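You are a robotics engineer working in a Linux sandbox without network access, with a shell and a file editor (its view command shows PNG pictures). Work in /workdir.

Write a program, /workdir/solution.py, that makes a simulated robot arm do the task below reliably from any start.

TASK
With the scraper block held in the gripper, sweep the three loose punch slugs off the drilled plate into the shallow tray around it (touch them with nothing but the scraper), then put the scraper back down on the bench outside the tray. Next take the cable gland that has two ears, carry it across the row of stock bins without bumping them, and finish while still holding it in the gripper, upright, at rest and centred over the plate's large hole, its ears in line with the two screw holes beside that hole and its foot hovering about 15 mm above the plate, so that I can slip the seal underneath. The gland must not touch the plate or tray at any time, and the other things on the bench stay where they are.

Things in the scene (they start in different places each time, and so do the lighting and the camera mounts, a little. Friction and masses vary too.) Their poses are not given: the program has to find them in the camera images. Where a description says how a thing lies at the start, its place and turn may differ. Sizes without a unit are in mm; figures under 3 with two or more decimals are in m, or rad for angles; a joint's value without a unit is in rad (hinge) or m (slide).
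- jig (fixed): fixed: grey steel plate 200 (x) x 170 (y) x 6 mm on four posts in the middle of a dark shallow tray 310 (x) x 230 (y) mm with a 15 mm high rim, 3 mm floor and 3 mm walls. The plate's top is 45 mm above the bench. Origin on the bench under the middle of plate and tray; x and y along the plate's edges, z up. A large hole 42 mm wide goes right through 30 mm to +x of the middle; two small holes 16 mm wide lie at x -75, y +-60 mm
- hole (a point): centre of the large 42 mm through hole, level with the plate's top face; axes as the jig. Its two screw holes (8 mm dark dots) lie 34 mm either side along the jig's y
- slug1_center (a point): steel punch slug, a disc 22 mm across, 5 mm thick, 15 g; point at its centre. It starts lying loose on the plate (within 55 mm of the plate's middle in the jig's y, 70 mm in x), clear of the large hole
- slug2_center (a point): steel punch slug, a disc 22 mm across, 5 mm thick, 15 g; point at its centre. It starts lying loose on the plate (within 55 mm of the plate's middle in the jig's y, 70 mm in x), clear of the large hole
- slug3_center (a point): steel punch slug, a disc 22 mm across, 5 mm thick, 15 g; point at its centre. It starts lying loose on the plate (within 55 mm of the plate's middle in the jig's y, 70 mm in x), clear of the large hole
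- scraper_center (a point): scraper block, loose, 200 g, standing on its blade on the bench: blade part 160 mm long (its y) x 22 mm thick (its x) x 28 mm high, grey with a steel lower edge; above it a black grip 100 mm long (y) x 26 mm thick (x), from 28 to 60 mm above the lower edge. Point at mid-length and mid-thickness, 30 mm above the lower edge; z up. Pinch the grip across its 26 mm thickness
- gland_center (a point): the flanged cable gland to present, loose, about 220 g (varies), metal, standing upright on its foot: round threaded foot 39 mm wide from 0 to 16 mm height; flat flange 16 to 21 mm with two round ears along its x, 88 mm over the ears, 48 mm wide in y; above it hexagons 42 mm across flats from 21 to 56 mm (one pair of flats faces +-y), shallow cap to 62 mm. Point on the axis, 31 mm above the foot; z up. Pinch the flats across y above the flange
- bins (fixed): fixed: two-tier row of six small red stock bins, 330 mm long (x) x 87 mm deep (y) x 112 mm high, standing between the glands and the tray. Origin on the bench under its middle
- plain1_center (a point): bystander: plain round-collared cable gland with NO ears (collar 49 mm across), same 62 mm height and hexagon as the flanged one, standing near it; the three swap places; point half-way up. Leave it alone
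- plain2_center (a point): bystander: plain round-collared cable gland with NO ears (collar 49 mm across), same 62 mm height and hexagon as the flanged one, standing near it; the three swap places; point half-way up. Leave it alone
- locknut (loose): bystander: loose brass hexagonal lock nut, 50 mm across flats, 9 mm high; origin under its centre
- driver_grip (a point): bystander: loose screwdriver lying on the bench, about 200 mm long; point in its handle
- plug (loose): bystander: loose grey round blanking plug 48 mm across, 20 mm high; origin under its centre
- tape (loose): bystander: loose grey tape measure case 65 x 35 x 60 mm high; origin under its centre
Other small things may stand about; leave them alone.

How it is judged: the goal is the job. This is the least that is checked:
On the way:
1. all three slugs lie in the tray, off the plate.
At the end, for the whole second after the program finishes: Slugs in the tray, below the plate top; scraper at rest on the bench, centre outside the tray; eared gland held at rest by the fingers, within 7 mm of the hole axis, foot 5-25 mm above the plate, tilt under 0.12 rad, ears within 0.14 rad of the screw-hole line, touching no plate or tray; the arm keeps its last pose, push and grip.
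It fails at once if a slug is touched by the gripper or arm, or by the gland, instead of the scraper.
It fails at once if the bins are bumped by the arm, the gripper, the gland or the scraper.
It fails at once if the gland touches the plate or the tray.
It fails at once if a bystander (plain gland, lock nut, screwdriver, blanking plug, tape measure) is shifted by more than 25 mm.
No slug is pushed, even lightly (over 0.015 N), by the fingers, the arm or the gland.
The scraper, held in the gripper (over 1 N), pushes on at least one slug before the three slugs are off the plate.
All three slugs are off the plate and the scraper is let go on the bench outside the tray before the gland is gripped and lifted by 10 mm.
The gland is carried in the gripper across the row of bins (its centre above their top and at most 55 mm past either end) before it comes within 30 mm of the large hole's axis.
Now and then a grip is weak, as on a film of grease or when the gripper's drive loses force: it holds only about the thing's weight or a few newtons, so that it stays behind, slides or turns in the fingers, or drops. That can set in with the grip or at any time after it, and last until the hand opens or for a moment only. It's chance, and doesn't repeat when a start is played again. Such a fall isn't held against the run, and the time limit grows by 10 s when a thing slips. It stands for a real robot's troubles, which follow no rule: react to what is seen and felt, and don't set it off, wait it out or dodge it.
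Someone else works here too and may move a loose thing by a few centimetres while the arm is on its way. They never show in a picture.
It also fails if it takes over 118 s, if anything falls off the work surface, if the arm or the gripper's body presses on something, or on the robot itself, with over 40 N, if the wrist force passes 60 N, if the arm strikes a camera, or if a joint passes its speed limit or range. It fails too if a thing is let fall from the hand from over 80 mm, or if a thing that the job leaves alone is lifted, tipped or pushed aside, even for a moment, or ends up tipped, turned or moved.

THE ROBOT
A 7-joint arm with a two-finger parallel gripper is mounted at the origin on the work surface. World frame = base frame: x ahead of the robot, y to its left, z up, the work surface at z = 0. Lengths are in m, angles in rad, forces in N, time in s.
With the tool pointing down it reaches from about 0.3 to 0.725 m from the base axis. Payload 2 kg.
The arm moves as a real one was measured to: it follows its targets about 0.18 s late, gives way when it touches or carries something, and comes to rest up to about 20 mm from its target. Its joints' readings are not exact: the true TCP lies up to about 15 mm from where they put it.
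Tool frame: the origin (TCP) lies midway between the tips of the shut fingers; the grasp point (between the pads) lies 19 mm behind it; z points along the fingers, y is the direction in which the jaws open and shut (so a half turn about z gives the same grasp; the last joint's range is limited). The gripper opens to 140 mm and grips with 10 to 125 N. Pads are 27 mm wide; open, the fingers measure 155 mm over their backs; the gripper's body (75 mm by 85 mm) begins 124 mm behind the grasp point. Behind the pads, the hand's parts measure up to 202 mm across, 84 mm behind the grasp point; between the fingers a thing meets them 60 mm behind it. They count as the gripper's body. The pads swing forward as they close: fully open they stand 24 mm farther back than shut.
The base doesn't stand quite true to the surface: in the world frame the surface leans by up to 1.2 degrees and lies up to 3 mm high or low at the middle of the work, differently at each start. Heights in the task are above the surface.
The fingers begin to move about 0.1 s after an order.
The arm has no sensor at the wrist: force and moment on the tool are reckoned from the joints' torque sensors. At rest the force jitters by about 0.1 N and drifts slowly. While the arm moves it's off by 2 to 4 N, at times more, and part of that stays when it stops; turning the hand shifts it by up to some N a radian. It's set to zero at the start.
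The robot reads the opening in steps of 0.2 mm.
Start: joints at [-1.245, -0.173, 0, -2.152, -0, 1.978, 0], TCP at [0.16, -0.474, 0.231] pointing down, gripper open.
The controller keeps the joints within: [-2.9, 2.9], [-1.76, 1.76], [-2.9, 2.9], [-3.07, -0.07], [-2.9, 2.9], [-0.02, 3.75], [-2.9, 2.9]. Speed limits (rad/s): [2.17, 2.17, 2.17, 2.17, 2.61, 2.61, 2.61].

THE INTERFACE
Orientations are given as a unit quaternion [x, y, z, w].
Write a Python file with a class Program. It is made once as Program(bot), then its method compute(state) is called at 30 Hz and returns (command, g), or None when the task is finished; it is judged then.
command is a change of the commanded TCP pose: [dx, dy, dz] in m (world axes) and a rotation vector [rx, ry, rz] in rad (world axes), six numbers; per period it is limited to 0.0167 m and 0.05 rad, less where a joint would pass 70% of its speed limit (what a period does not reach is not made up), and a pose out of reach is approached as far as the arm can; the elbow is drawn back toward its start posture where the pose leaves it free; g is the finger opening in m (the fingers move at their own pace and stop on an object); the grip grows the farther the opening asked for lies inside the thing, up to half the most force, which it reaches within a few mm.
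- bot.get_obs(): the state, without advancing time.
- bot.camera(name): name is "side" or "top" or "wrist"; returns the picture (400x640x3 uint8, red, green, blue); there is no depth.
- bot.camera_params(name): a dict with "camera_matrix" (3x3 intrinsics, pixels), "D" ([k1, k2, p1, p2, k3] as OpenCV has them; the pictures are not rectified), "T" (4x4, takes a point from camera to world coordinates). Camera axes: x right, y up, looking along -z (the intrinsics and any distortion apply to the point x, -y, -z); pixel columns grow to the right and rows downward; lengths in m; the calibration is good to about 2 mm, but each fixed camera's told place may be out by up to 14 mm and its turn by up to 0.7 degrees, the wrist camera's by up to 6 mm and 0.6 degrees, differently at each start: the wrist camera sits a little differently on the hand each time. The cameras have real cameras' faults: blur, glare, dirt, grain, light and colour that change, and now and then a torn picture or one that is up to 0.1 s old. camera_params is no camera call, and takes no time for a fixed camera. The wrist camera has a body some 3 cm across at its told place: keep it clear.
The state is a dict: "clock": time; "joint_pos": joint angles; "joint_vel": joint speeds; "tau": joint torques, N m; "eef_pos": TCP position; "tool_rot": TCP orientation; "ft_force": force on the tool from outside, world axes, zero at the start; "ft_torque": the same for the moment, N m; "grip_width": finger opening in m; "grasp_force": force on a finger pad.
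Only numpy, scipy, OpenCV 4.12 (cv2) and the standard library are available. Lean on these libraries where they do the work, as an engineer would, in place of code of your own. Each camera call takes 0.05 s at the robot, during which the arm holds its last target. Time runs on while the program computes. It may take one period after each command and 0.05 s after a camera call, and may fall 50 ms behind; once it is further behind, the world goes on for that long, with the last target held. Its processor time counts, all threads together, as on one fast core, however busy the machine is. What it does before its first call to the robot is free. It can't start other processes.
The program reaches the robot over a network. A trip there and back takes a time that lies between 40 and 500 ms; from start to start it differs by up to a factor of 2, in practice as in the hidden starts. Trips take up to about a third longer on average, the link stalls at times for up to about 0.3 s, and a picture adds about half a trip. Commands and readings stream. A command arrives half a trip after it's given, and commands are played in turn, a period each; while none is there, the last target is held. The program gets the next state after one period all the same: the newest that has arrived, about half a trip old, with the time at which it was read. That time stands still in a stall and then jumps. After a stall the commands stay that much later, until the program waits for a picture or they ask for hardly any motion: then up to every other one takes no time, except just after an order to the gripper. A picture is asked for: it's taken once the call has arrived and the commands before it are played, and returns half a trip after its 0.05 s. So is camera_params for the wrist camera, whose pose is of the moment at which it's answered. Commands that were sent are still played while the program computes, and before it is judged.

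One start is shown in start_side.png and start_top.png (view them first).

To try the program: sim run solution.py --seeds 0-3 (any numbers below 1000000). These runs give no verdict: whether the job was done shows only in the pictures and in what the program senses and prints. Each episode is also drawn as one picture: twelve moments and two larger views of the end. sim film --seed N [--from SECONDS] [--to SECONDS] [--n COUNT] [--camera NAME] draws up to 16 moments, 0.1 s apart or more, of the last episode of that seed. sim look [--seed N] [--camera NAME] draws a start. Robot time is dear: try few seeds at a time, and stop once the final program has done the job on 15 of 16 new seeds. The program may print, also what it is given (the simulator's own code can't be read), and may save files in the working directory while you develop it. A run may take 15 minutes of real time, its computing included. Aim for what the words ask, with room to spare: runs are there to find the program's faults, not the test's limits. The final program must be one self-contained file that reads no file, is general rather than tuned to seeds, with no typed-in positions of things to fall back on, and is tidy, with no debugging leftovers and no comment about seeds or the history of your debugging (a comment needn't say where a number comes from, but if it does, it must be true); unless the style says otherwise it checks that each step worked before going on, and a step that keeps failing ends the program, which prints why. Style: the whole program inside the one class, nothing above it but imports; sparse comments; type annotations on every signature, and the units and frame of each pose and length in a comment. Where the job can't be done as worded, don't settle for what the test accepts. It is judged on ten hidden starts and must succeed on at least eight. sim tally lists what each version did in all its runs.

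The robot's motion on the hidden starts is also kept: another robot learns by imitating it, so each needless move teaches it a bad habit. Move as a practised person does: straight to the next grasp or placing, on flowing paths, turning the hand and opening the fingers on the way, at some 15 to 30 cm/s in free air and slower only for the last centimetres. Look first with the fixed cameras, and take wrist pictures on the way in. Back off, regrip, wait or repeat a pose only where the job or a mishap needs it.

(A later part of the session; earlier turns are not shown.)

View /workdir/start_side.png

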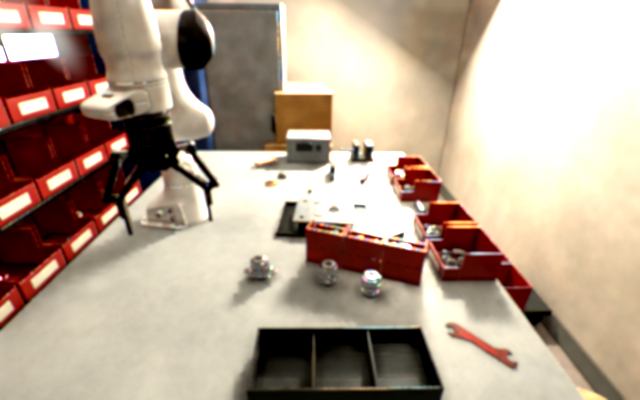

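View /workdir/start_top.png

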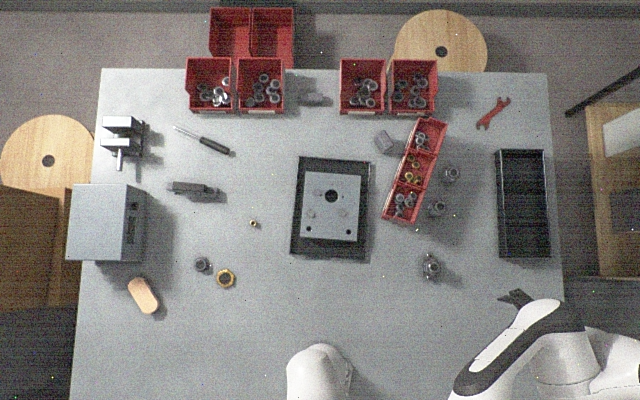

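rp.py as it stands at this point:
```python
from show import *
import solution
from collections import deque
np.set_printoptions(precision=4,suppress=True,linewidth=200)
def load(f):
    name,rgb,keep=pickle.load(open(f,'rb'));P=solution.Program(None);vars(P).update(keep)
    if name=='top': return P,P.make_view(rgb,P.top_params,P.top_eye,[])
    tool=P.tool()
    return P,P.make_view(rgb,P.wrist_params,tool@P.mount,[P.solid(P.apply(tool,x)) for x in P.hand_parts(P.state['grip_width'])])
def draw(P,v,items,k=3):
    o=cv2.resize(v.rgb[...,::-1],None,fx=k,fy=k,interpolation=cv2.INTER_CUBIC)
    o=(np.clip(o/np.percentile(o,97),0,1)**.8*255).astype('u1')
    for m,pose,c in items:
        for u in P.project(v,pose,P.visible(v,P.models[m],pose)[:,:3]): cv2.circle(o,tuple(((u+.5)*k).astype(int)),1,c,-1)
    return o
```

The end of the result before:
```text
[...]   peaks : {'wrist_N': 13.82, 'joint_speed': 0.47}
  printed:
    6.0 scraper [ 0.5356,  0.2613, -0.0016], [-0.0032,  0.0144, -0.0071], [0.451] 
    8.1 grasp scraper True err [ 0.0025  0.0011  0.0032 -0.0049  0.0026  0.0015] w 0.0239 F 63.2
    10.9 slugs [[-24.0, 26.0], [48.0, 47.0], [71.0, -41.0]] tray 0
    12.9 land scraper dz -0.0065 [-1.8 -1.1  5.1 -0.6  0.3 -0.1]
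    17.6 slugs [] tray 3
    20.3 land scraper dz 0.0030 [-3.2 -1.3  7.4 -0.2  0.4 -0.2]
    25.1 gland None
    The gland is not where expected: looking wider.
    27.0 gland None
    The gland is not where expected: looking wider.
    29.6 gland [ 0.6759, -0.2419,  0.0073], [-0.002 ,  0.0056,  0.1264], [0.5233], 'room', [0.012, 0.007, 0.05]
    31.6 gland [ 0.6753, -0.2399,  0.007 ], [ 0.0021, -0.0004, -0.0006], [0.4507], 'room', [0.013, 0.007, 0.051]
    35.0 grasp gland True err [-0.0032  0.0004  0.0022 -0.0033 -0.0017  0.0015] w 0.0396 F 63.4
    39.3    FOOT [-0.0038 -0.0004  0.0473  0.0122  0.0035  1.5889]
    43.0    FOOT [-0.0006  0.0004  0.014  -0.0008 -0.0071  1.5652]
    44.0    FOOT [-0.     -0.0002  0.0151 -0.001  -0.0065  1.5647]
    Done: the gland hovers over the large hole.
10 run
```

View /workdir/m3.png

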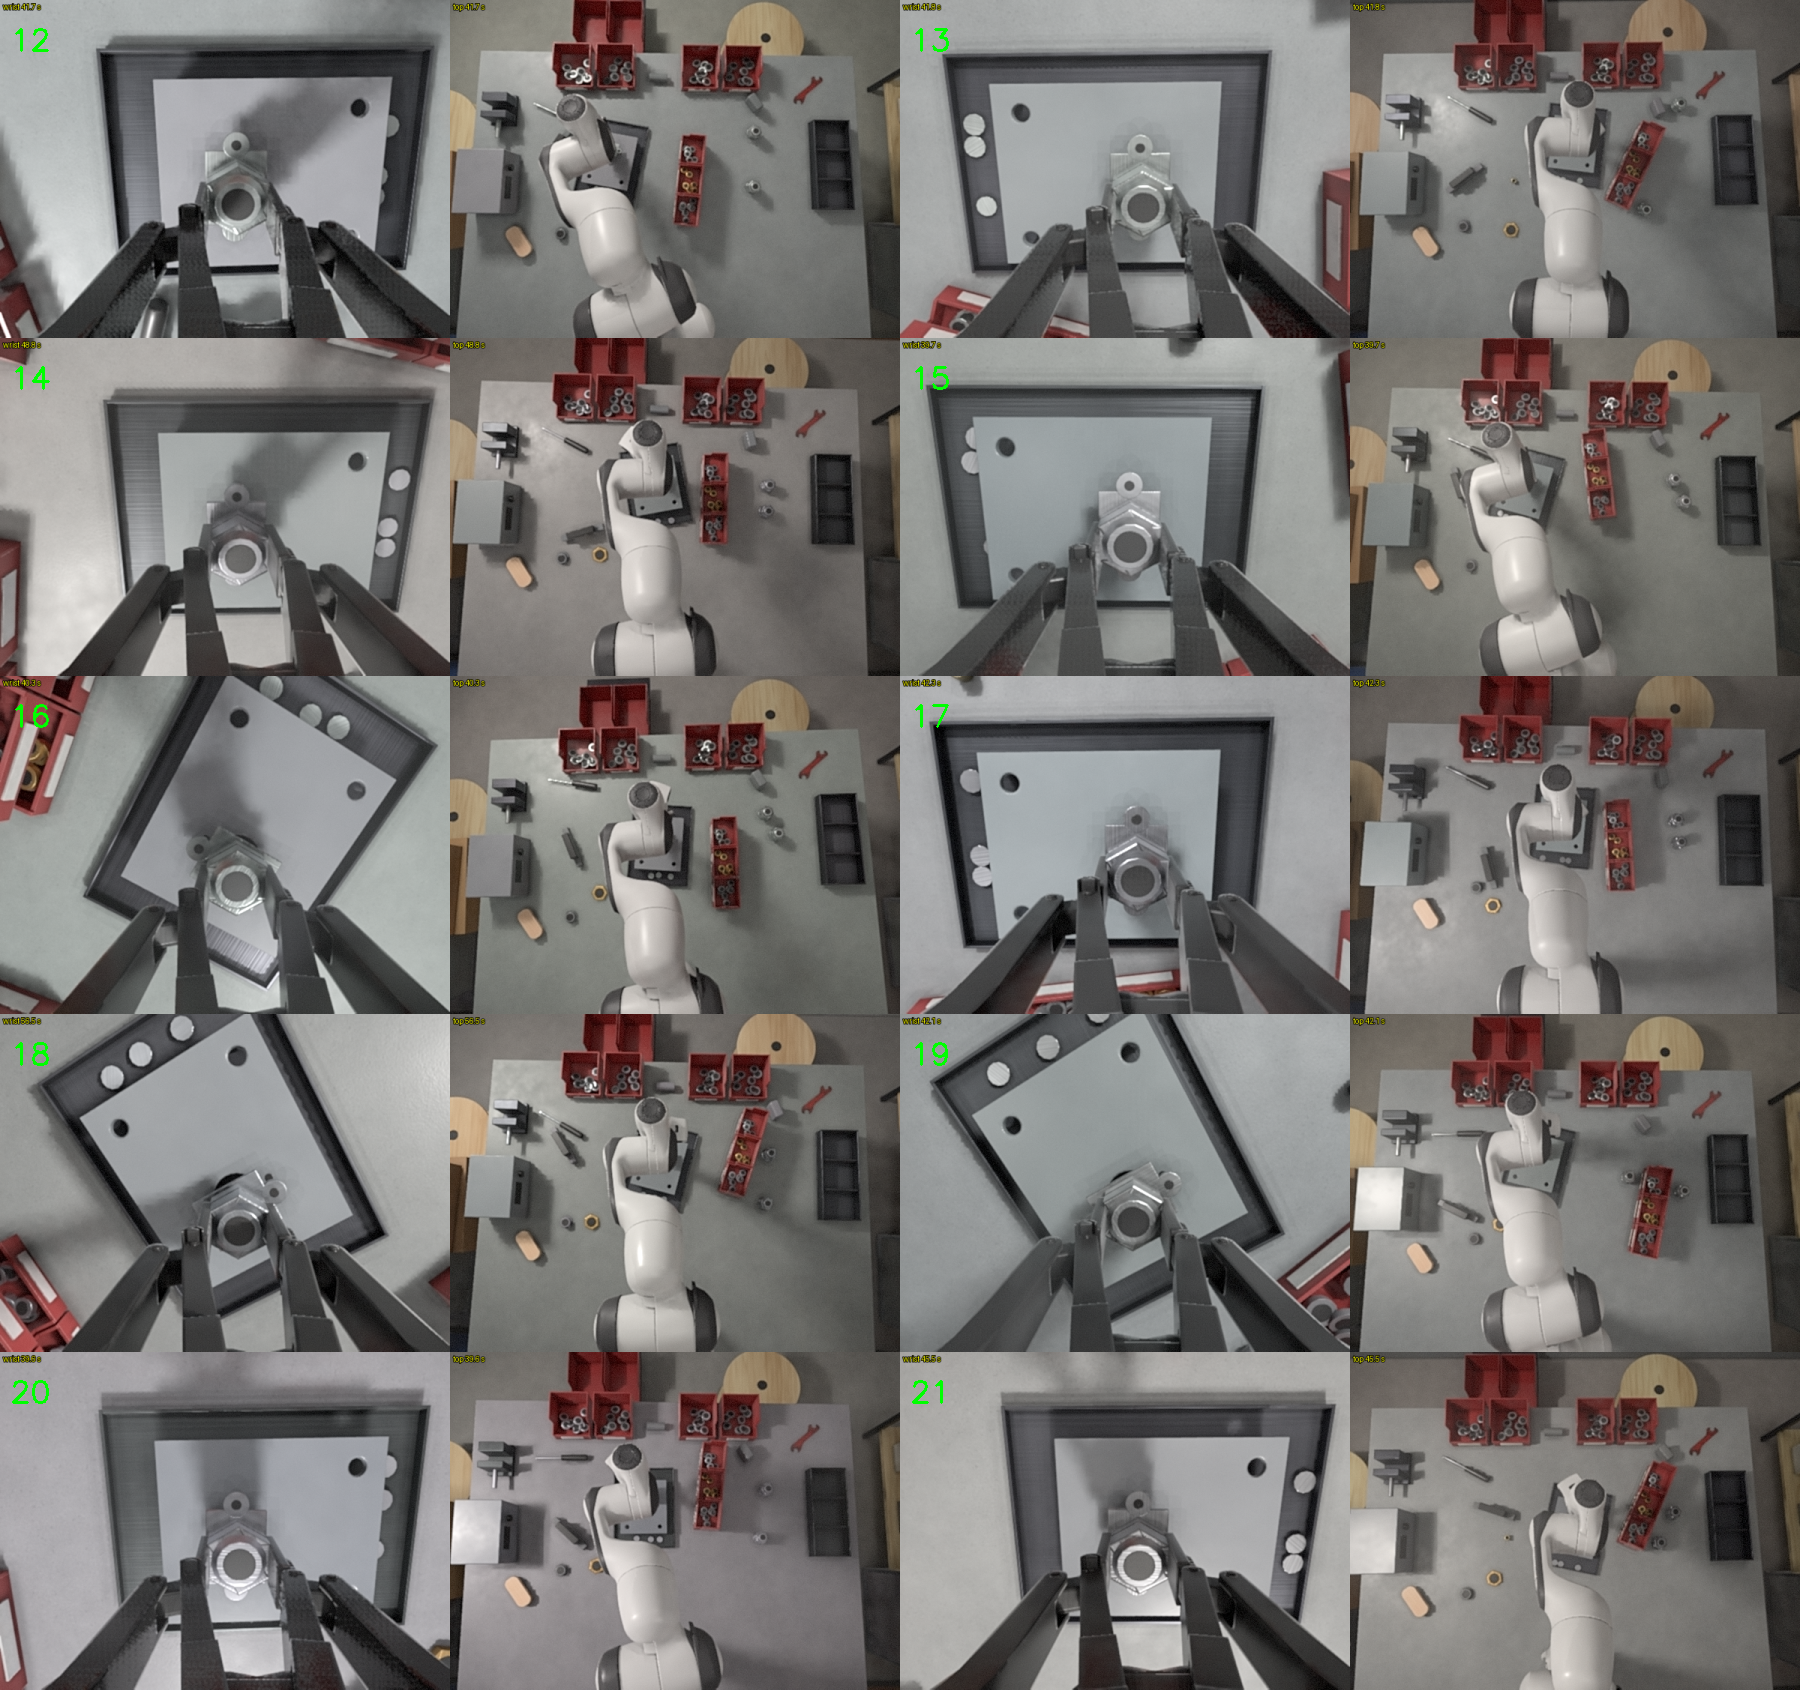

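```bash
cd /workdir; python3 -c "
from rp import *
I=[]
for sd,ks in ((14,(2,3,4)),(18,(2,3,4)),(21,(2,6,7)),(16,(2,5,6))):
  fs=sorted(glob.glob(rundir(sd)+'/p*'))
  for k in ks:
    P,v=load(fs[k-1]);I.append(v.rgb[...,::-1].copy())
    if k==3 or k==5 or k==6: print(sd,k,P.held,{n:[g[:2,3] for g in G] for n,G in P.guesses.items()})
cv2.imwrite('m.png',np.vstack([np.hstack(I[k:k+3]) for k in range(0,12,3)]))
"; sim tally | tail -20
```

View /workdir/m.png

```bash
cd /workdir; wc -l solution.py; sed -n 1,560p solution.py
```

```text
version 1, probe0.py: 2 runs, on seeds 0-1; peak wrist force 0 N, highest fall 0 mm, largest shift of a thing to be left alone 0 mm
version 2, probe1.py: 1 runs, on seeds 1; peak wrist force 2 N, highest fall 0 mm, largest shift of a thing to be left alone 0 mm
version 3, dev.py: 1 runs, on seeds 1; peak wrist force 6 N, highest fall 0 mm, largest shift of a thing to be left alone 0 mm
version 4, dev.py: 1 runs, on seeds 1; peak wrist force 6 N, highest fall 21 mm, largest shift of a thing to be left alone 0 mm
version 5, dev.py: 6 runs, on seeds 2-7; peak wrist force 25 N, highest fall 21 mm, largest shift of a thing to be left alone 0 mm
version 6, dev.py: 4 runs, on seeds 4,6-8; peak wrist force 19 N, highest fall 22 mm, largest shift of a thing to be left alone 0 mm
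version 7, dev.py: 3 runs, on seeds 8-9,11; peak wrist force 14 N, highest fall 20 mm, largest shift of a thing to be left alone 0 mm
version 8, dev.py: 10 runs, on seeds 12-21; peak wrist force 18 N, highest fall 22 mm, largest shift of a thing to be left alone 0 mm
The program as it stands hasn't run.
Traceback (most recent call last):
  File "<string>", line 8, in <module>
    if k==3 or k==5 or k==6: print(sd,k,P.held,{n:[g[:2,3] for g in G] for n,G in P.guesses.items()})
                                                                                  ^^^^^^^^^
AttributeError: 'Program' object has no attribute 'guesses'
```

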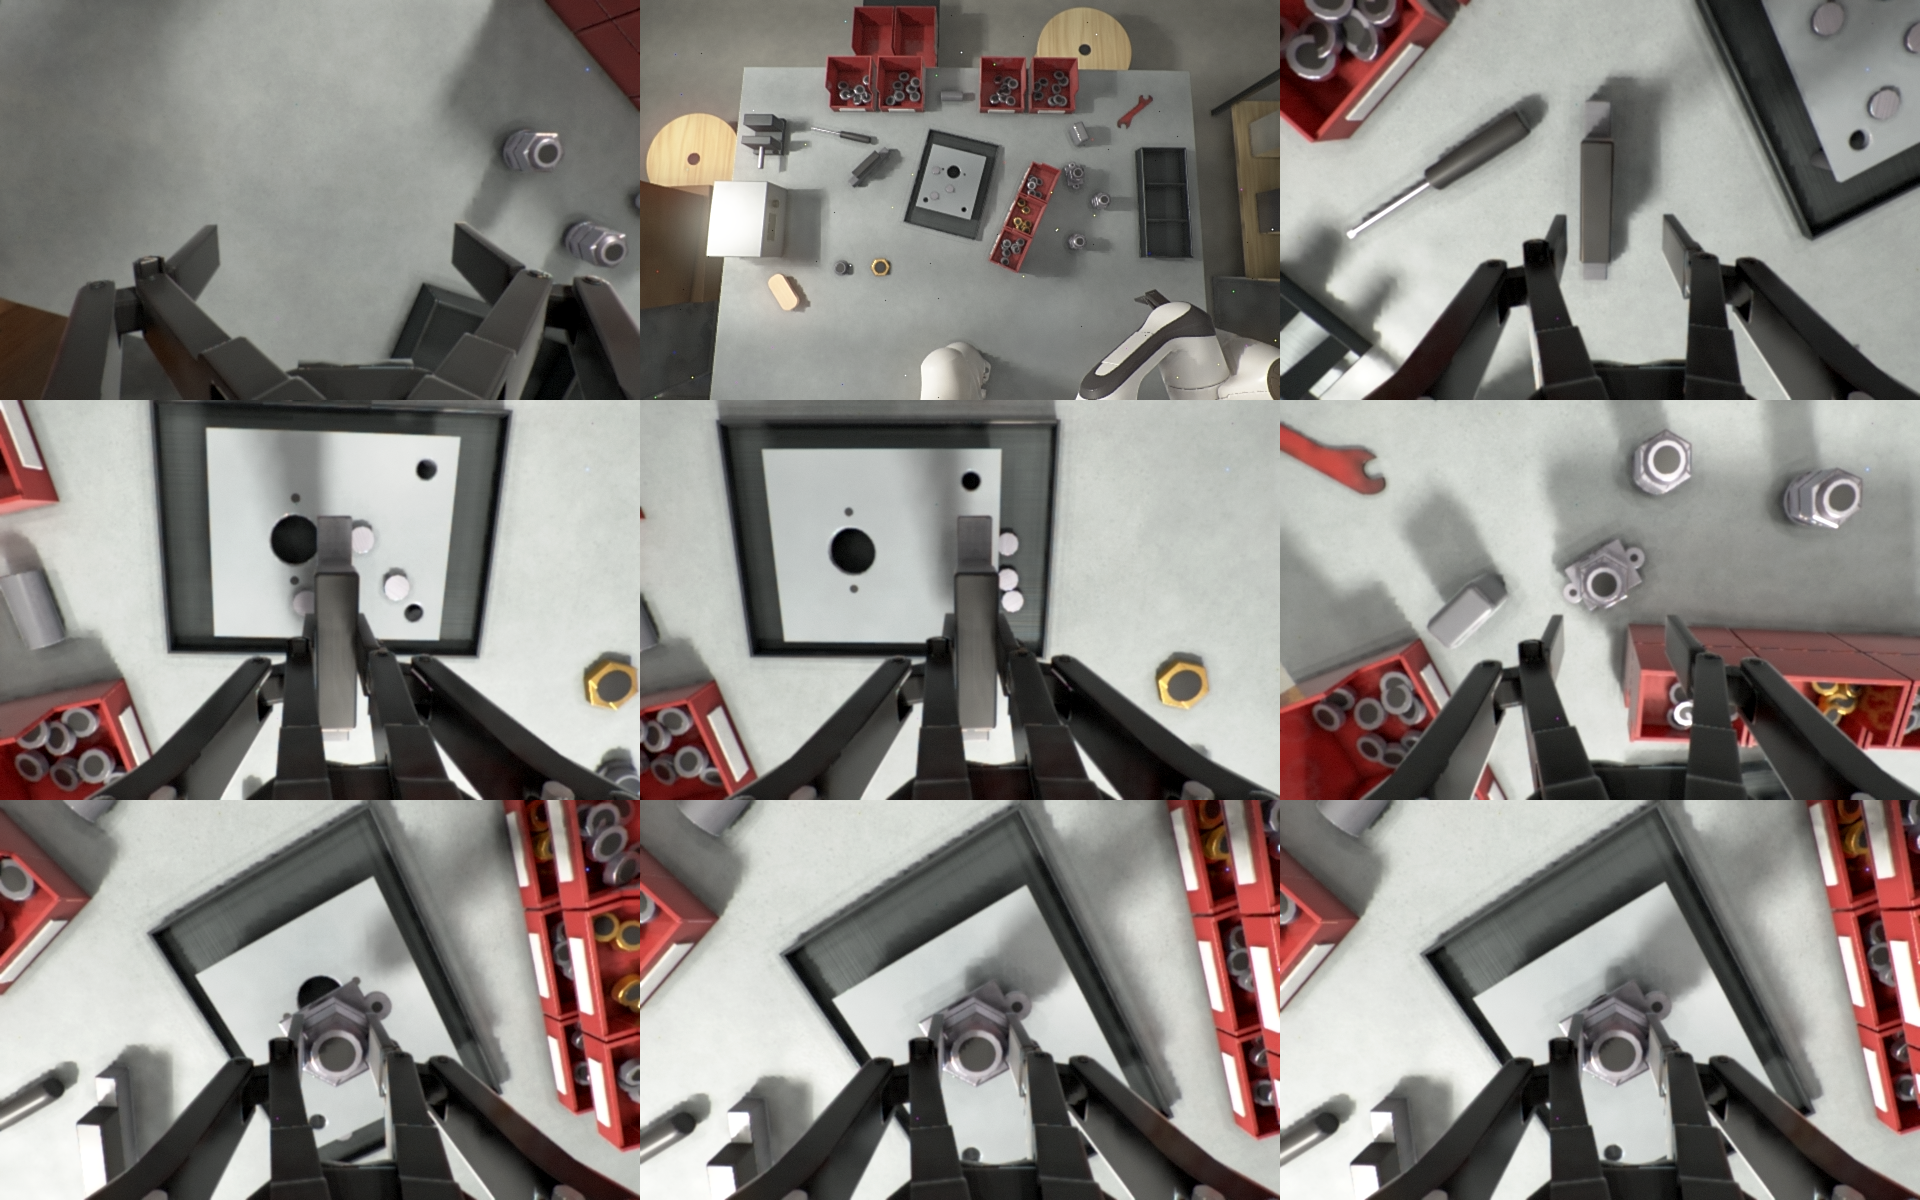

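```text
1088 solution.py
from collections import deque
from collections.abc import Callable, Generator
from types import SimpleNamespace as Record
from typing import Any

import cv2
import numpy as np
from numpy import ndarray
from scipy import fft, ndimage
from scipy.spatial import ConvexHull
from scipy.spatial.transform import Rotation


class Program:
    """Sweeps the slugs off the plate with the scraper, then holds the eared gland over the large hole.

    Units: m, rad, s, N. "World" is the base frame as the joint readings give it.
    A pose is a 4x4 matrix, thing to world unless noted; a thing's origin is under its middle, z up.
    A stance is a TCP pose in the world: [x, y, z, tilt about x, tilt about y, yaw], fingers down at zero tilt.
    A twist, spread or sigma is [x, y, z, rx, ry, rz] in the thing's own frame.
    """

    Steps = Generator[ndarray, None, Any]

    class Failed(Exception):
        pass

    class Slipped(Exception):
        pass

    class Blocked(Exception):
        pass

    DT = 1 / 30  # s
    FAST, SLOW, SWEEP, ACCEL = 0.28, 0.07, 0.10, 0.7  # m/s, m/s, m/s, m/s^2
    DOWN = np.diag([1.0, -1, -1, 1])  # half turn about x
    PLATE = (0.100, 0.085, 0.045)  # m, jig frame: half length, half width, top
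    HOLES = ((0.030, 0.0, 0.021), (-0.075, 0.060, 0.008), (-0.075, -0.060, 0.008),
             (0.030, 0.034, 0.004), (0.030, -0.034, 0.004))  # m, jig frame: x, y, radius
    BINS = (0.165, 0.0435, 0.112)  # m, bins frame: half length, half depth, top
    WIDTH = {"scraper": 0.026, "gland": 0.042}  # m, between the pads
    OPENING = {"scraper": 0.062, "gland": 0.066}  # m, between the pads on the way in
    TIP_HEIGHT = {"scraper": 0.032, "gland": 0.027}  # m, TCP above the thing's underside when gripped
    LOOK_HEIGHT = {"scraper": 0.115, "gland": 0.14}  # m, TCP above the thing's underside for the last picture
    FIRM = 40  # N on a pad
    HOVER = 0.015  # m, gland's foot above the plate

    def __init__(self, bot: Any) -> None:
        cv2.setNumThreads(1)
        self.bot = bot
        self.rng = np.random.default_rng(0)
        self.models = self.build_models()
        self.opening = 0.14  # m
        self.held = None
        self.in_hand = np.eye(4)  # held thing to tool
        self.weak, self.heed_grip = 0, True
        self.lean = np.eye(4)  # the surface's tilt in the world
        self.swept = False
        self.homes = {}
        self.trips = []  # s
        self.loads = deque(maxlen=5)  # N and N m, world axes
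        self.script = self.job()

    def compute(self, state: dict) -> tuple[ndarray, float] | None:
        self.state = state
        try:
            return next(self.script), self.opening
        except StopIteration:
            print("Done: the gland hovers over the large hole.")
        except (self.Failed, self.Blocked, self.Slipped) as reason:
            print(f"Stopped: {reason}.")
        return None

    # The job

    def job(self) -> Steps:
        self.want = self.stance(self.tool(), 0.0)
        self.sent, self.bias = self.want.copy(), np.zeros(6)
        self.history = deque([self.sent] * 60, maxlen=60)
        self.read_at, self.pressing = -1.0, 0
        self.look_around()
        yield from self.work_with("scraper", self.clear_plate)
        yield from self.work_with("gland", self.present_gland)

    def work_with(self, name: str, work: Callable[[], Steps]) -> Steps:
        for _ in range(5):
            try:
                if self.held:
                    yield from self.regrip(self.homes[name])
                if not self.held:
                    yield from self.take(name)
                yield from work()
                return
            except self.Slipped as mishap:
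                print(f"Mishap: {mishap}.")
                yield from self.halt(name)
        raise self.Failed(f"the {name} keeps slipping")

    def look_around(self) -> None:
        self.wrist_params = self.bot.camera_params("wrist")
        self.mount = np.linalg.inv(self.tool()) @ self.wrist_params["T"] @ self.DOWN  # wrist camera to tool
        self.top_params = self.bot.camera_params("top")
        self.top_eye = self.top_params["T"] @ self.DOWN
        for _ in range(4):
            if self.calibrate_wrist():
                break
        else:
            raise self.Failed("the wrist camera does not show the fingertips")
        for attempt in range(3):
            if self.survey(self.top_view(thorough=attempt > 0)):
                return
        raise self.Failed("the top camera does not show the jig, bins, scraper and glands")

    def clear_plate(self) -> Steps:
        if not self.swept:
            yield from self.sweep_slugs()
            self.swept = True
        yield from self.put_down(self.homes["scraper"])

    def take(self, name: str) -> Steps:
        find, yaw_for = (self.find_scraper, self.scraper_yaw) if name == "scraper" else (self.find_gland, self.gland_yaw)
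        searching = False
        for _ in range(9):
            guess = self.guesses[name][0]
            height = guess[2, 3] + self.LOOK_HEIGHT[name] + 0.09 * searching
            look = np.r_[guess[:2, 3], height, 0, 0, yaw_for(guess)]
            yield from self.move(self.route(look, max(0.175, height)), opening=0.11)
            pose = find((yield from self.wrist_view()), guess, searching)
            if pose is None:
                print(f"The {name} is not where expected: looking wider.")
                if searching:
                    self.guesses[name].append(self.guesses[name].pop(0))
                searching = True
            elif searching or np.linalg.norm(pose[:2, 3] - look[:2]) > 0.07:
                searching = False
            elif (yield from self.grasp(name, pose, yaw_for(pose))):
                return
        raise self.Failed(f"could not find the {name} standing and grip it")

    def scraper_yaw(self, pose: ndarray) -> float:
        return self.pick_yaw(self.heading(pose) + np.pi / 2, pose, self.sweep_yaw(), self.jig)

    def sweep_yaw(self) -> float:
        # The blade lies along the jig's y, with the wrist camera on the side away from the scraper's place.
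        return self.nearest(self.heading(self.jig) + self.home_side * np.pi / 2, self.azimuth(self.jig), 2 * np.pi)

    def blade_at(self, x: float, y: float, height: float) -> ndarray:
        # Stance with the middle of the blade's edge at the jig's x and y, a height above the plate.
        blade, yaw = self.jig @ self.frame(x, y, self.PLATE[2] + height), self.sweep_yaw()
        options = [self.stance(blade @ self.frame(yaw=a) @ np.linalg.inv(self.in_hand), yaw) for a in (0, np.pi)]
        return min(options, key=lambda s: abs(s[5] - yaw))

    def sweep_slugs(self) -> Steps:
        aside, direction = 0.055 * self.home_side, -1
        yield from self.move(self.route(self.blade_at(0.02, aside, 0.055), self.jig[2, 3] + 0.14))
        slugs, left = yield from self.inspect_plate()
        self.place_top_finds()
        for _ in range(5):
            yield from self.stroke(slugs, direction, len(slugs) >= left)
            yield from self.move([(self.raised(self.want + self.error() * np.eye(6)[2], 0.025), self.FAST, 0.015),
                                  (self.blade_at(direction * 0.07, aside, 0.06), self.FAST, 0)])
            slugs, left = yield from self.inspect_plate()
            if left and not slugs:
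                yield from self.move([(self.blade_at(-direction * 0.01, aside, 0.06), self.FAST, 0)])
                slugs, left = yield from self.inspect_plate()
            if not slugs:
                return
            print(f"{len(slugs)} slug(s) still on the plate: sweeping again.")
            direction = 1 if max(x for x, _ in slugs) > 0.075 else -1
        raise self.Failed("slugs stay on the plate")

    def stroke(self, slugs: list[ndarray], direction: int, all_seen: bool) -> Steps:
        # m, jig frame: the blade lands behind the slugs and stops with its face past the plate's edge.
        edge = self.PLATE[0]
        behind = max([-direction * x + 0.036 for x, _ in slugs] + [0 if slugs and all_seen else edge])
        x = -direction * min(behind, edge + 0.004)
        ys = [y for _, y in slugs] + ([] if slugs and all_seen else [-0.05, 0.05])
        y = np.clip((min(ys) + max(ys)) / 2, -0.015, 0.015)
        start = self.blade_at(x, y, 0)
        yield from self.land([(self.raised(start, 0.022), self.FAST, 0.02)], start, 0.018)
        depth = self.want[2] - start[2]
        yield from self.scrape([(self.blade_at(direction * (edge - 0.025), y, depth), self.SWEEP, 0),
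                                (self.blade_at(direction * (edge + 0.002), y, depth), 0.06, 0)])
        if self.state["grasp_force"] < self.FIRM:
            print("Mishap: the grip on the scraper went weak on the plate.")
            inside = self.blade_at(direction * (edge - 0.03), y, 0)
            inside[2] = self.state["eef_pos"][2]
            yield from self.move([(inside, self.SLOW, 0)], press=True)
            place = self.jig @ self.frame(direction * (edge - 0.03), y, self.PLATE[2])
            yield from self.release()
            if not (yield from self.grip_at("scraper", place, self.want[5])):
                raise self.Slipped("the scraper was not gripped again")
        self.heed_grip = True

    def land(self, route: list[tuple[ndarray, float, float]], contact: ndarray, depth: float) -> Steps:
        # Aims a depth (m) past the expected contact stance, and further until the contact is felt.
        free = deque([np.median(self.loads, axis=0)], maxlen=20)
        for want in self.plan(route + [(self.raised(contact, -depth), self.SLOW, 0)]):
            near = want[2] < contact[2] + 0.003
            self.heed_grip &= not near
            yield from self.step(want, press=near)
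            if self.state["eef_pos"][2] > contact[2] + 0.012:
                free.append(self.loads[-1])
        self.rest = np.median(free, axis=0)
        wait = round(self.lag() / self.DT)
        for k in range(wait + 45):
            if self.push()[2] > 3.5 or (k > wait and self.weak):
                return
            yield from self.step(self.raised(self.want, -0.0004 * (k > wait)), press=True)
        raise self.Slipped(f"the {self.held} gives way in the fingers")

    def scrape(self, route: list[tuple[ndarray, float, float]]) -> Steps:
        # Presses with about 11 N and tips the blade until that force acts near its middle.
        plan, trim = self.plan(route), np.zeros(6)
        deepest = self.error()[2] - 0.018  # m
        across = self.jig[:2, 0]
        for want in np.vstack([plan, plan[[-1] * 4]]):
            push = self.push()
            if np.linalg.norm(push[:2]) > 20:
                print("The blade is stuck: lifting it.")
                self.want = self.want + self.error()
                return
            lever = (push[3:5] + 0.2 * np.array([-push[1], push[0]])) @ across  # N m about the jig's x, at the blade
            trim[3:5] = (trim[3:5] + 0.004 * across * (lever - np.clip(lever, -0.3, 0.3))).clip(-0.035, 0.035)
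            trim[2] = np.clip(trim[2] + 4e-5 * (push[2] - 11), min(0, deepest), 0.012)
            if self.weak:
                trim[2] = min(trim[2] + 0.002, self.state["eef_pos"][2] - want[2] - 0.001)
            yield from self.step(want + trim, press=True)

    def push(self) -> ndarray:
        return np.median(self.loads, axis=0) - self.rest

    def inspect_plate(self) -> Steps:
        # The slugs seen on the plate (m, jig frame), and how many are not seen in the tray.
        view = yield from self.locate_work()
        view.noise = 0.6 * max(0.5, view.noise - 0.7)
        left = max(0, 3 - self.count_in_tray(view))
        return self.find_slugs(view, 0.42 if left else 0.7), left

    def locate_work(self) -> Steps:
        for attempt in range(4):
            view = yield from self.wrist_view()
            if not self.find_held(view):
                if attempt:
                    raise self.Slipped(f"the {self.held} has shifted in the fingers")
            elif self.find_jig(view):
                return view
        raise self.Failed("the wrist camera does not show the plate")

    def put_down(self, home: Record) -> Steps:
        self.heed_grip = False
        target = self.stance(home.pose @ np.linalg.inv(self.in_hand), home.yaw)
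        cruise = self.jig[2, 3] + (0.135 if self.held == "scraper" else 0.22)
        approach = self.route(self.raised(target, 0.015), cruise, True) if self.want[2] > target[2] + 0.02 else []
        try:
            yield from self.land(approach, target, 0.011)
        except self.Slipped:
            if not self.held:
                raise
        yield from self.release()

    def present_gland(self) -> Steps:
        yield from self.cross_bins()
        yield from self.hover()

    def gland_yaw(self, pose: ndarray) -> float:
        # The flats across y, unless only another pair leaves the hand room.
        turns = np.array([0, np.pi / 3, -np.pi / 3])
        room = np.array([self.clearance(pose @ self.frame(yaw=a)) for a in turns])
        turn = turns[0 if room[0] > 0.010 else np.argmax(room)]
        return self.pick_yaw(self.heading(pose) + turn, pose, self.heading(self.jig) + np.pi / 2 + turn, self.jig, True)

    def clearance(self, pose: ndarray) -> float:
        # m, level distance from the open fingers, gripping at the pose, to the bins and the other glands.
        hand = pose @ self.frame(z=self.TIP_HEIGHT["gland"]) @ self.DOWN
        pads, links = (self.apply(hand, np.vstack(self.hand_parts(self.OPENING["gland"])[k::2])) for k in (0, 1))
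        points = np.vstack([pads, links[links[:, 2] - pose[2, 3] < self.BINS[2] + 0.02]])
        room = [np.linalg.norm(pads[:, :2] - other[:2, 3], axis=1).min() - 0.025 for other in self.bystanders
                if np.linalg.norm(other[:2, 3] - pose[:2, 3]) > 0.045]
        return min([self.bins_gap(points).min(), *room])

    def bins_gap(self, points: ndarray) -> ndarray:
        beyond = np.abs(self.apply(np.linalg.inv(self.bins), points)[:, :2]) - self.BINS[:2]
        return np.linalg.norm(beyond.clip(0), axis=1) + beyond.max(1).clip(None, 0)

    def gland_at(self, height: float, yaw: float) -> ndarray:
        # Stance with the gland's foot at a height above the large hole, ears along the jig's y, yaw near the given one.
        foot = self.jig @ self.frame(self.HOLES[0][0], 0, self.PLATE[2] + height)
        options = [self.stance(foot @ self.frame(yaw=a) @ np.linalg.inv(self.in_hand), self.azimuth(self.jig))
                   for a in (np.pi / 2, -np.pi / 2)]
        return min(options, key=lambda s: abs(s[5] - yaw) + 10 * (abs(s[5] - self.azimuth(self.jig)) > 2.65))

    def cross_bins(self) -> Steps:
        start = self.want.copy()
        end = self.gland_at(0.05, start[5] + self.azimuth(self.jig) - np.arctan2(start[1], start[0]))
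        cruise = self.jig[2, 3] + self.BINS[2] + self.TIP_HEIGHT["gland"] + 0.05
        a, b = self.apply(np.linalg.inv(self.bins), np.array([start[:3], end[:3]]))[:, :2]
        away = a - a.clip(-np.array(self.BINS[:2]), self.BINS[:2])
        gap = np.linalg.norm(away)
        shy = np.r_[self.bins[:2, :2] @ away / gap * np.clip(0.07 - gap, 0, 0.015), np.zeros(4)]
        route = [(self.raised(start, 0.015), self.SLOW, 0.005), (self.raised(start + shy, 0.06), self.FAST, 0.02),
                 (self.raised(start + shy, cruise - start[2]), self.FAST, 0.045)]
        across = a[1] * b[1] < 0
        along = a[0] + (b[0] - a[0]) * a[1] / (a[1] - b[1]) if across else a[0]
        if abs(along) > self.BINS[0] - 0.02 or not across:
            via = [np.clip(along, 0.03 - self.BINS[0], self.BINS[0] - 0.03), 0 if across else -np.sign(b[1]) * 0.04, 0]
            via = self.apply(self.bins, np.array([via]))[0]
            share = np.linalg.norm(via[:2] - start[:2])
            share /= share + np.linalg.norm(via[:2] - end[:2])
            route.append((np.r_[via[:2], cruise, start[3:] + share * (end[3:] - start[3:])], self.FAST, 0.04))
        last = route[-1][0]
        top = self.raised(end, cruise - end[2])
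        spare = np.clip(self.bins_gap(end[None, :3])[0] - 0.11, 0, 0.06)
        top[:2] += spare * (last[:2] - end[:2]) / np.linalg.norm(last[:2] - end[:2])
        yield from self.move(route + [(top, self.FAST, 0.045), (end, 0.2, 0)])

    def hover(self) -> Steps:
        for attempt in range(8):
            before = self.in_hand
            yield from self.locate_work()
            creep = self.untwist(np.linalg.inv(before) @ self.in_hand)
            if attempt and (np.linalg.norm(creep[:3]) > 0.004 or np.linalg.norm(creep[3:]) > 0.05):
                raise self.Slipped("the gland creeps in the fingers")
            target = self.gland_at(self.HOVER, self.want[5])
            error = target - self.want
            if np.linalg.norm(error[:2]) < 0.0035 and abs(error[2]) < 0.0035 and np.linalg.norm(error[3:]) < 0.045 and not self.weak:
                return
            yield from self.move([(target, 0.1, 0)])
            yield from self.settle(0.002, 2.0)
        raise self.Failed("the gland does not settle over the hole")

    # Gripping

    def grasp(self, name: str, pose: ndarray, yaw: float) -> Steps:
        target = np.r_[pose[:2, 3], pose[2, 3] + self.TIP_HEIGHT[name], 0, 0, yaw]
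        above = self.raised(target, max(0.055, self.want[2] - target[2] - 0.025))
        self.opening = self.OPENING[name]
        try:
            yield from self.move([(above, 0.2, 0.02), (self.raised(target, 0.03), 0.2, 0), (target, self.SLOW, 0)], guard=9)
        except self.Blocked:
            print(f"The fingers met something on the way to the {name}: looking again.")
        else:
            if (yield from self.grip_at(name, pose, yaw)):
                if name == "gland" or not self.in_box(pose[None, :3, 3], self.jig, 0.19, 0.15)[0]:
                    self.homes[name] = Record(pose=self.tool() @ self.in_hand, yaw=yaw)
                return True
        yield from self.move([(self.raised(self.want, above[2] - self.want[2]), 0.2, 0)])
        return False

    def grip_at(self, name: str, pose: ndarray, yaw: float) -> Steps:
        target = np.r_[pose[:2, 3], pose[2, 3] + self.TIP_HEIGHT[name], 0, 0, yaw]
        if np.linalg.norm(target - self.want) > 0.001:
            yield from self.move([(target, self.SLOW, 0)])
        yield from self.pause(0.15)
        if np.linalg.norm(self.error()[:2]) > 0.005:
            yield from self.settle(0.004, 1.2)
        for _ in range(round((self.lag() + 0.8) / self.DT)):
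            self.opening = max(self.opening - 0.005, self.WIDTH[name] - 0.02)
            yield from self.step(self.want)
            if self.state["grasp_force"] > self.FIRM:
                break
        if self.state["grasp_force"] > self.FIRM and abs(self.state["grip_width"] + 0.002 - self.WIDTH[name]) < 0.003:
            self.held, self.gripped_with = name, self.tool()
            self.weak, self.heed_grip = 0, True
            self.seat(pose)
            return True
        print(f"The grip on the {name} is not firm: taking it again.")
        self.opening = self.OPENING[name]
        yield from self.pause(0.3)
        return False

    def seat(self, pose: ndarray) -> None:
        # The pads centre the thing and turn its faces parallel to them; its pitch stays as it stood.
        upright = self.DOWN @ np.linalg.inv(self.gripped_with) @ pose
        turn = self.heading(upright)
        turn = self.nearest(np.pi / 2, turn, np.pi) if self.held == "scraper" else self.nearest(0, turn, np.pi / 3)
        self.in_hand = self.DOWN @ self.frame(upright[0, 3], 0, upright[2, 3], turn)
        self.seated = self.in_hand
        self.set_pitch()

    def set_pitch(self) -> None:
        up = self.gripped_with[:3, :3].T @ self.lean[:3, 2]
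        miss = np.cross(self.in_hand[:3, 2], up)[1]
        self.in_hand = self.in_hand.copy()
        self.in_hand[:3, :3] = Rotation.from_rotvec([0, miss, 0]).as_matrix() @ self.in_hand[:3, :3]

    def regrip(self, home: Record) -> Steps:
        name = self.held
        yield from self.put_down(home)
        if not (yield from self.grip_at(name, home.pose, home.yaw)):
            self.lost_at = home.pose
            yield from self.halt(name)

    def halt(self, name: str) -> Steps:
        # Stops to feel whether the thing is still held; if not, clears it and notes where to look for it.
        self.heed_grip = False
        try:
            yield from self.pause(self.lag() if self.held else 0)
        except self.Slipped as mishap:
            print(f"Mishap: {mishap}.")
        if self.held:
            return
        x, y = self.lost_at[:2, 3]
        on_plate = self.in_box(self.lost_at[None, :3, 3], self.jig, *self.PLATE[:2])[0]
        guess = self.frame(x, y, self.jig[2, 3] + on_plate * self.PLATE[2], self.heading(self.lost_at))
        self.guesses[name] = [guess, self.homes[name].pose]
        self.opening = self.OPENING[name]
        yield from self.move([(self.raised(self.want, max(0.0, guess[2, 3] + 0.115 - self.want[2])), 0.2, 0)])

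    def check_grip(self) -> None:
        name = self.held
        if self.state["grip_width"] < self.WIDTH[name] - 0.008:
            self.held, self.lost_at = None, self.tool() @ self.in_hand
            raise self.Slipped(f"the {name} slipped out of the fingers")
        self.weak = self.weak + 1 if self.state["grasp_force"] < self.FIRM else 0
        lifting = np.linalg.norm(self.state["eef_pos"] - self.gripped_with[:3, 3]) < 0.04
        if self.heed_grip and self.weak >= (2 if lifting else 12):
            raise self.Slipped(f"the grip on the {name} went weak")

    def release(self) -> Steps:
        name, self.lost_at, self.held = self.held, self.tool() @ self.in_hand, None
        relief = np.clip(self.error()[2] - 0.002, 0, 0.02)
        for k in range(45):
            if k >= 3:
                self.opening = self.OPENING[name]
            yield from self.step(self.raised(self.want, relief / 5 * (k < 5)), press=True)
            if self.state["grip_width"] > self.WIDTH[name] + 0.004:
                return
        raise self.Failed("the gripper does not open")

    # Motion

    def tool(self) -> ndarray:
        pose = np.eye(4)
        pose[:3, :3] = Rotation.from_quat(self.state["tool_rot"]).as_matrix()
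        pose[:3, 3] = self.state["eef_pos"]
        return pose

    def stance(self, tool: ndarray, near_yaw: float) -> ndarray:
        up = tool @ self.DOWN
        axis = np.cross([0, 0, 1], up[:3, 2])
        tilt = axis / np.sinc(np.arccos(min(1.0, up[2, 2])) / np.pi)
        yaw = self.heading(Rotation.from_rotvec(-tilt).as_matrix() @ up[:3, :3])
        return np.r_[tool[:3, 3], tilt[:2], self.nearest(yaw, near_yaw, 2 * np.pi)]

    @staticmethod
    def attitude(stance: ndarray) -> Rotation:
        return Rotation.from_rotvec([stance[3], stance[4], 0]) * Rotation.from_rotvec([0, 0, stance[5]])

    @staticmethod
    def raised(stance: ndarray, height: float) -> ndarray:
        return stance + np.array([0, 0, height, 0, 0, 0])

    def error(self) -> ndarray:
        return self.stance(self.tool(), self.want[5]) - self.want

    def pick_yaw(self, line: float, at: ndarray, then: float, then_at: ndarray, either_way: bool = False) -> float:
        # Of the two yaws along a line, the one that turns the last joint least now and for the next step.
        now = self.want[5] - np.arctan2(self.want[1], self.want[0])
        first = self.nearest(line - self.azimuth(at), 0, np.pi) + np.pi * np.array([-1, 0, 1])
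        later = self.nearest(then - self.azimuth(then_at), 0, 2 * np.pi) + np.pi * np.array([-1, 0, 1] if either_way else [0])
        first, later = first[np.abs(first) < 2.5], later[np.abs(later) < 2.65]
        cost = (0.7 if np.linalg.norm(at[:2, 3] - self.want[:2]) > 0.1 else 3) * np.abs(first - now) + np.abs(first[:, None] - later).min(1)
        return float(first[np.argmin(cost)] + self.azimuth(at))

    def lag(self) -> float:
        return float(np.median(self.trips)) + 0.22

    def step(self, want: ndarray, press: bool = False) -> Steps:
        # The arm's offset from its delayed targets is learnt as it goes and taken off the next ones.
        self.pressing = round(self.lag() / self.DT) + 6 if press else max(0, self.pressing - 1)
        if self.state["clock"] > self.read_at:
            self.read_at = self.state["clock"]
            self.loads.append(np.r_[self.state["ft_force"], self.state["ft_torque"]])
            age = min(round(self.lag() / self.DT), 45)
            past = np.array(self.history)[-age - 9:3 - age]
            past = np.linspace(past[:-1], past[1:], 6).reshape(-1, 6)
            offsets = self.stance(self.tool(), past[-1, 5]) - past
            offset = offsets[np.argmin(np.linalg.norm((offsets - self.bias) * [1, 1, 1, 0.2, 0.2, 0.2], axis=1))]
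            gain = 0.12 / (1 + np.linalg.norm((past[-1] - past[0])[[0, 1, 2, 5]] * [1, 1, 1, 0.2]) / 0.03)
            self.bias += gain * (offset - self.bias).clip(-0.02, 0.02) * ([1, 1, 0, 0, 0, 1] if self.pressing else 1)
        sent = want - self.bias
        command = np.r_[sent[:3] - self.sent[:3], (self.attitude(sent) * self.attitude(self.sent).inv()).as_rotvec()]
        self.want, self.sent = want, sent
        self.history.append(sent)
        yield command
        if self.held:
            self.check_grip()

    def pause(self, seconds: float, press: bool = False) -> Steps:
        for _ in range(round(seconds / self.DT)):
            yield from self.step(self.want, press)

    def settle(self, tolerance: float, timeout: float) -> Steps:
        for _ in range(round(timeout / self.DT)):
            if np.linalg.norm(self.error()[:3]) < tolerance:
                return
            yield from self.step(self.want)

    def move(self, route: list[tuple[ndarray, float, float]], press: bool = False, guard: float = 30,
             opening: float | None = None) -> Steps:
        # Route rows: stance, speed on the way to it (m/s), radius by which its corner is rounded (m).
        rest = np.median(self.loads, axis=0) if self.loads else np.zeros(6)
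        for want in self.plan(route):
            if opening is not None and want[2] > 0.13:
                self.opening = opening
            yield from self.step(want, press)
            push = (np.median(self.loads, axis=0) - rest)[:3]
            if push[2] > guard or np.linalg.norm(push) > 35:
                self.want = self.want + self.error()
                raise self.Blocked("the hand met an obstacle")

    def plan(self, route: list[tuple[ndarray, float, float]]) -> ndarray:
        corners = [self.want] + [r[0] for r in route]
        path, limits = [corners[0][None]], [[0.0]]
        t = np.linspace(0, 1, 41)[1:, None]
        for k, (corner, speed, radius) in enumerate(route):
            after = corners[min(k + 2, len(route))]
            entry, leave = (corner + (other - corner) * min(0.5, radius / (np.linalg.norm((other - corner)[:3]) + 1e-9))
                            for other in (corners[k], after))
            path += [path[-1][-1] + t * (entry - path[-1][-1]), (1 - t) ** 2 * entry + 2 * t * (1 - t) * corner + t ** 2 * leave]
            limits += [np.full(40, speed), np.full(40, min(speed, max(0.1, np.sqrt(1.2 * radius))) if radius else speed)]
        path, limits = np.vstack(path), np.concatenate(limits)
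        d = np.diff(path, axis=0)
        last_joint = d[:, 5] - np.diff(np.arctan2(path[:, 1], path[:, 0]))
        ds = np.max([np.linalg.norm(d[:, :3], axis=1), 0.22 * np.linalg.norm(d[:, 3:], axis=1), 0.19 * np.abs(last_joint)], axis=0)
        s = np.r_[0, np.cumsum(ds + 1e-9)]
        grid = np.linspace(0, s[-1], 300)
        v2 = limits[np.searchsorted(s, grid).clip(0, len(s) - 1)] ** 2
        v2[[0, -1]] = 0
        speed = np.sqrt((v2 + 2 * self.ACCEL * np.abs(grid[:, None] - grid)).min(1))
        times = np.r_[0, np.cumsum(2 * np.diff(grid) / (speed[1:] + speed[:-1]))]
        progress = np.interp(np.arange(-4 * self.DT, times[-1] + 5 * self.DT, self.DT), times, grid)
        progress = np.convolve(progress, np.ones(5) / 5, "valid")[1:]
        return np.array([np.interp(progress, s, column) for column in path.T]).T

    def route(self, target: ndarray, cruise: float, straight_down: bool = False) -> list[tuple[ndarray, float, float]]:
        # Up, across at the cruise height (m, world z) and down, bending round the robot's base.
        start = self.want.copy()
        span = target[:2] - start[:2]
        length = np.linalg.norm(span)
        route = []
        if length > 0.06:
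            cruise = max(cruise, target[2])
            if start[2] < cruise - 0.02:
                route += [(self.raised(start, 0.012), self.SLOW, 0)] if self.held and start[2] < 0.06 else []
                route.append((self.raised(start, min(cruise - start[2], 0.1)), self.FAST, 0.04))
            first = route[-1][0] if route else start
            arrival = self.raised(target, cruise - target[2])
            if not straight_down:
                arrival[:2] -= span / length * min(cruise - target[2], 0.25 * length)
            share = np.clip(-start[:2] @ span / length ** 2, 0.3, 0.7)
            middle = first + share * (arrival - first)
            middle[:2] *= max(1, 0.38 / np.linalg.norm(middle[:2]))
            middle[2] = max(middle[2], cruise)
            route += [(middle, self.FAST, 0.25), (arrival, self.FAST, 0.05)]
        elif target[2] > start[2] + 0.02:
            route.append((self.raised(start, 0.8 * (target[2] - start[2])), self.FAST, 0.015))
        return route + [(target, self.FAST, 0)]
```

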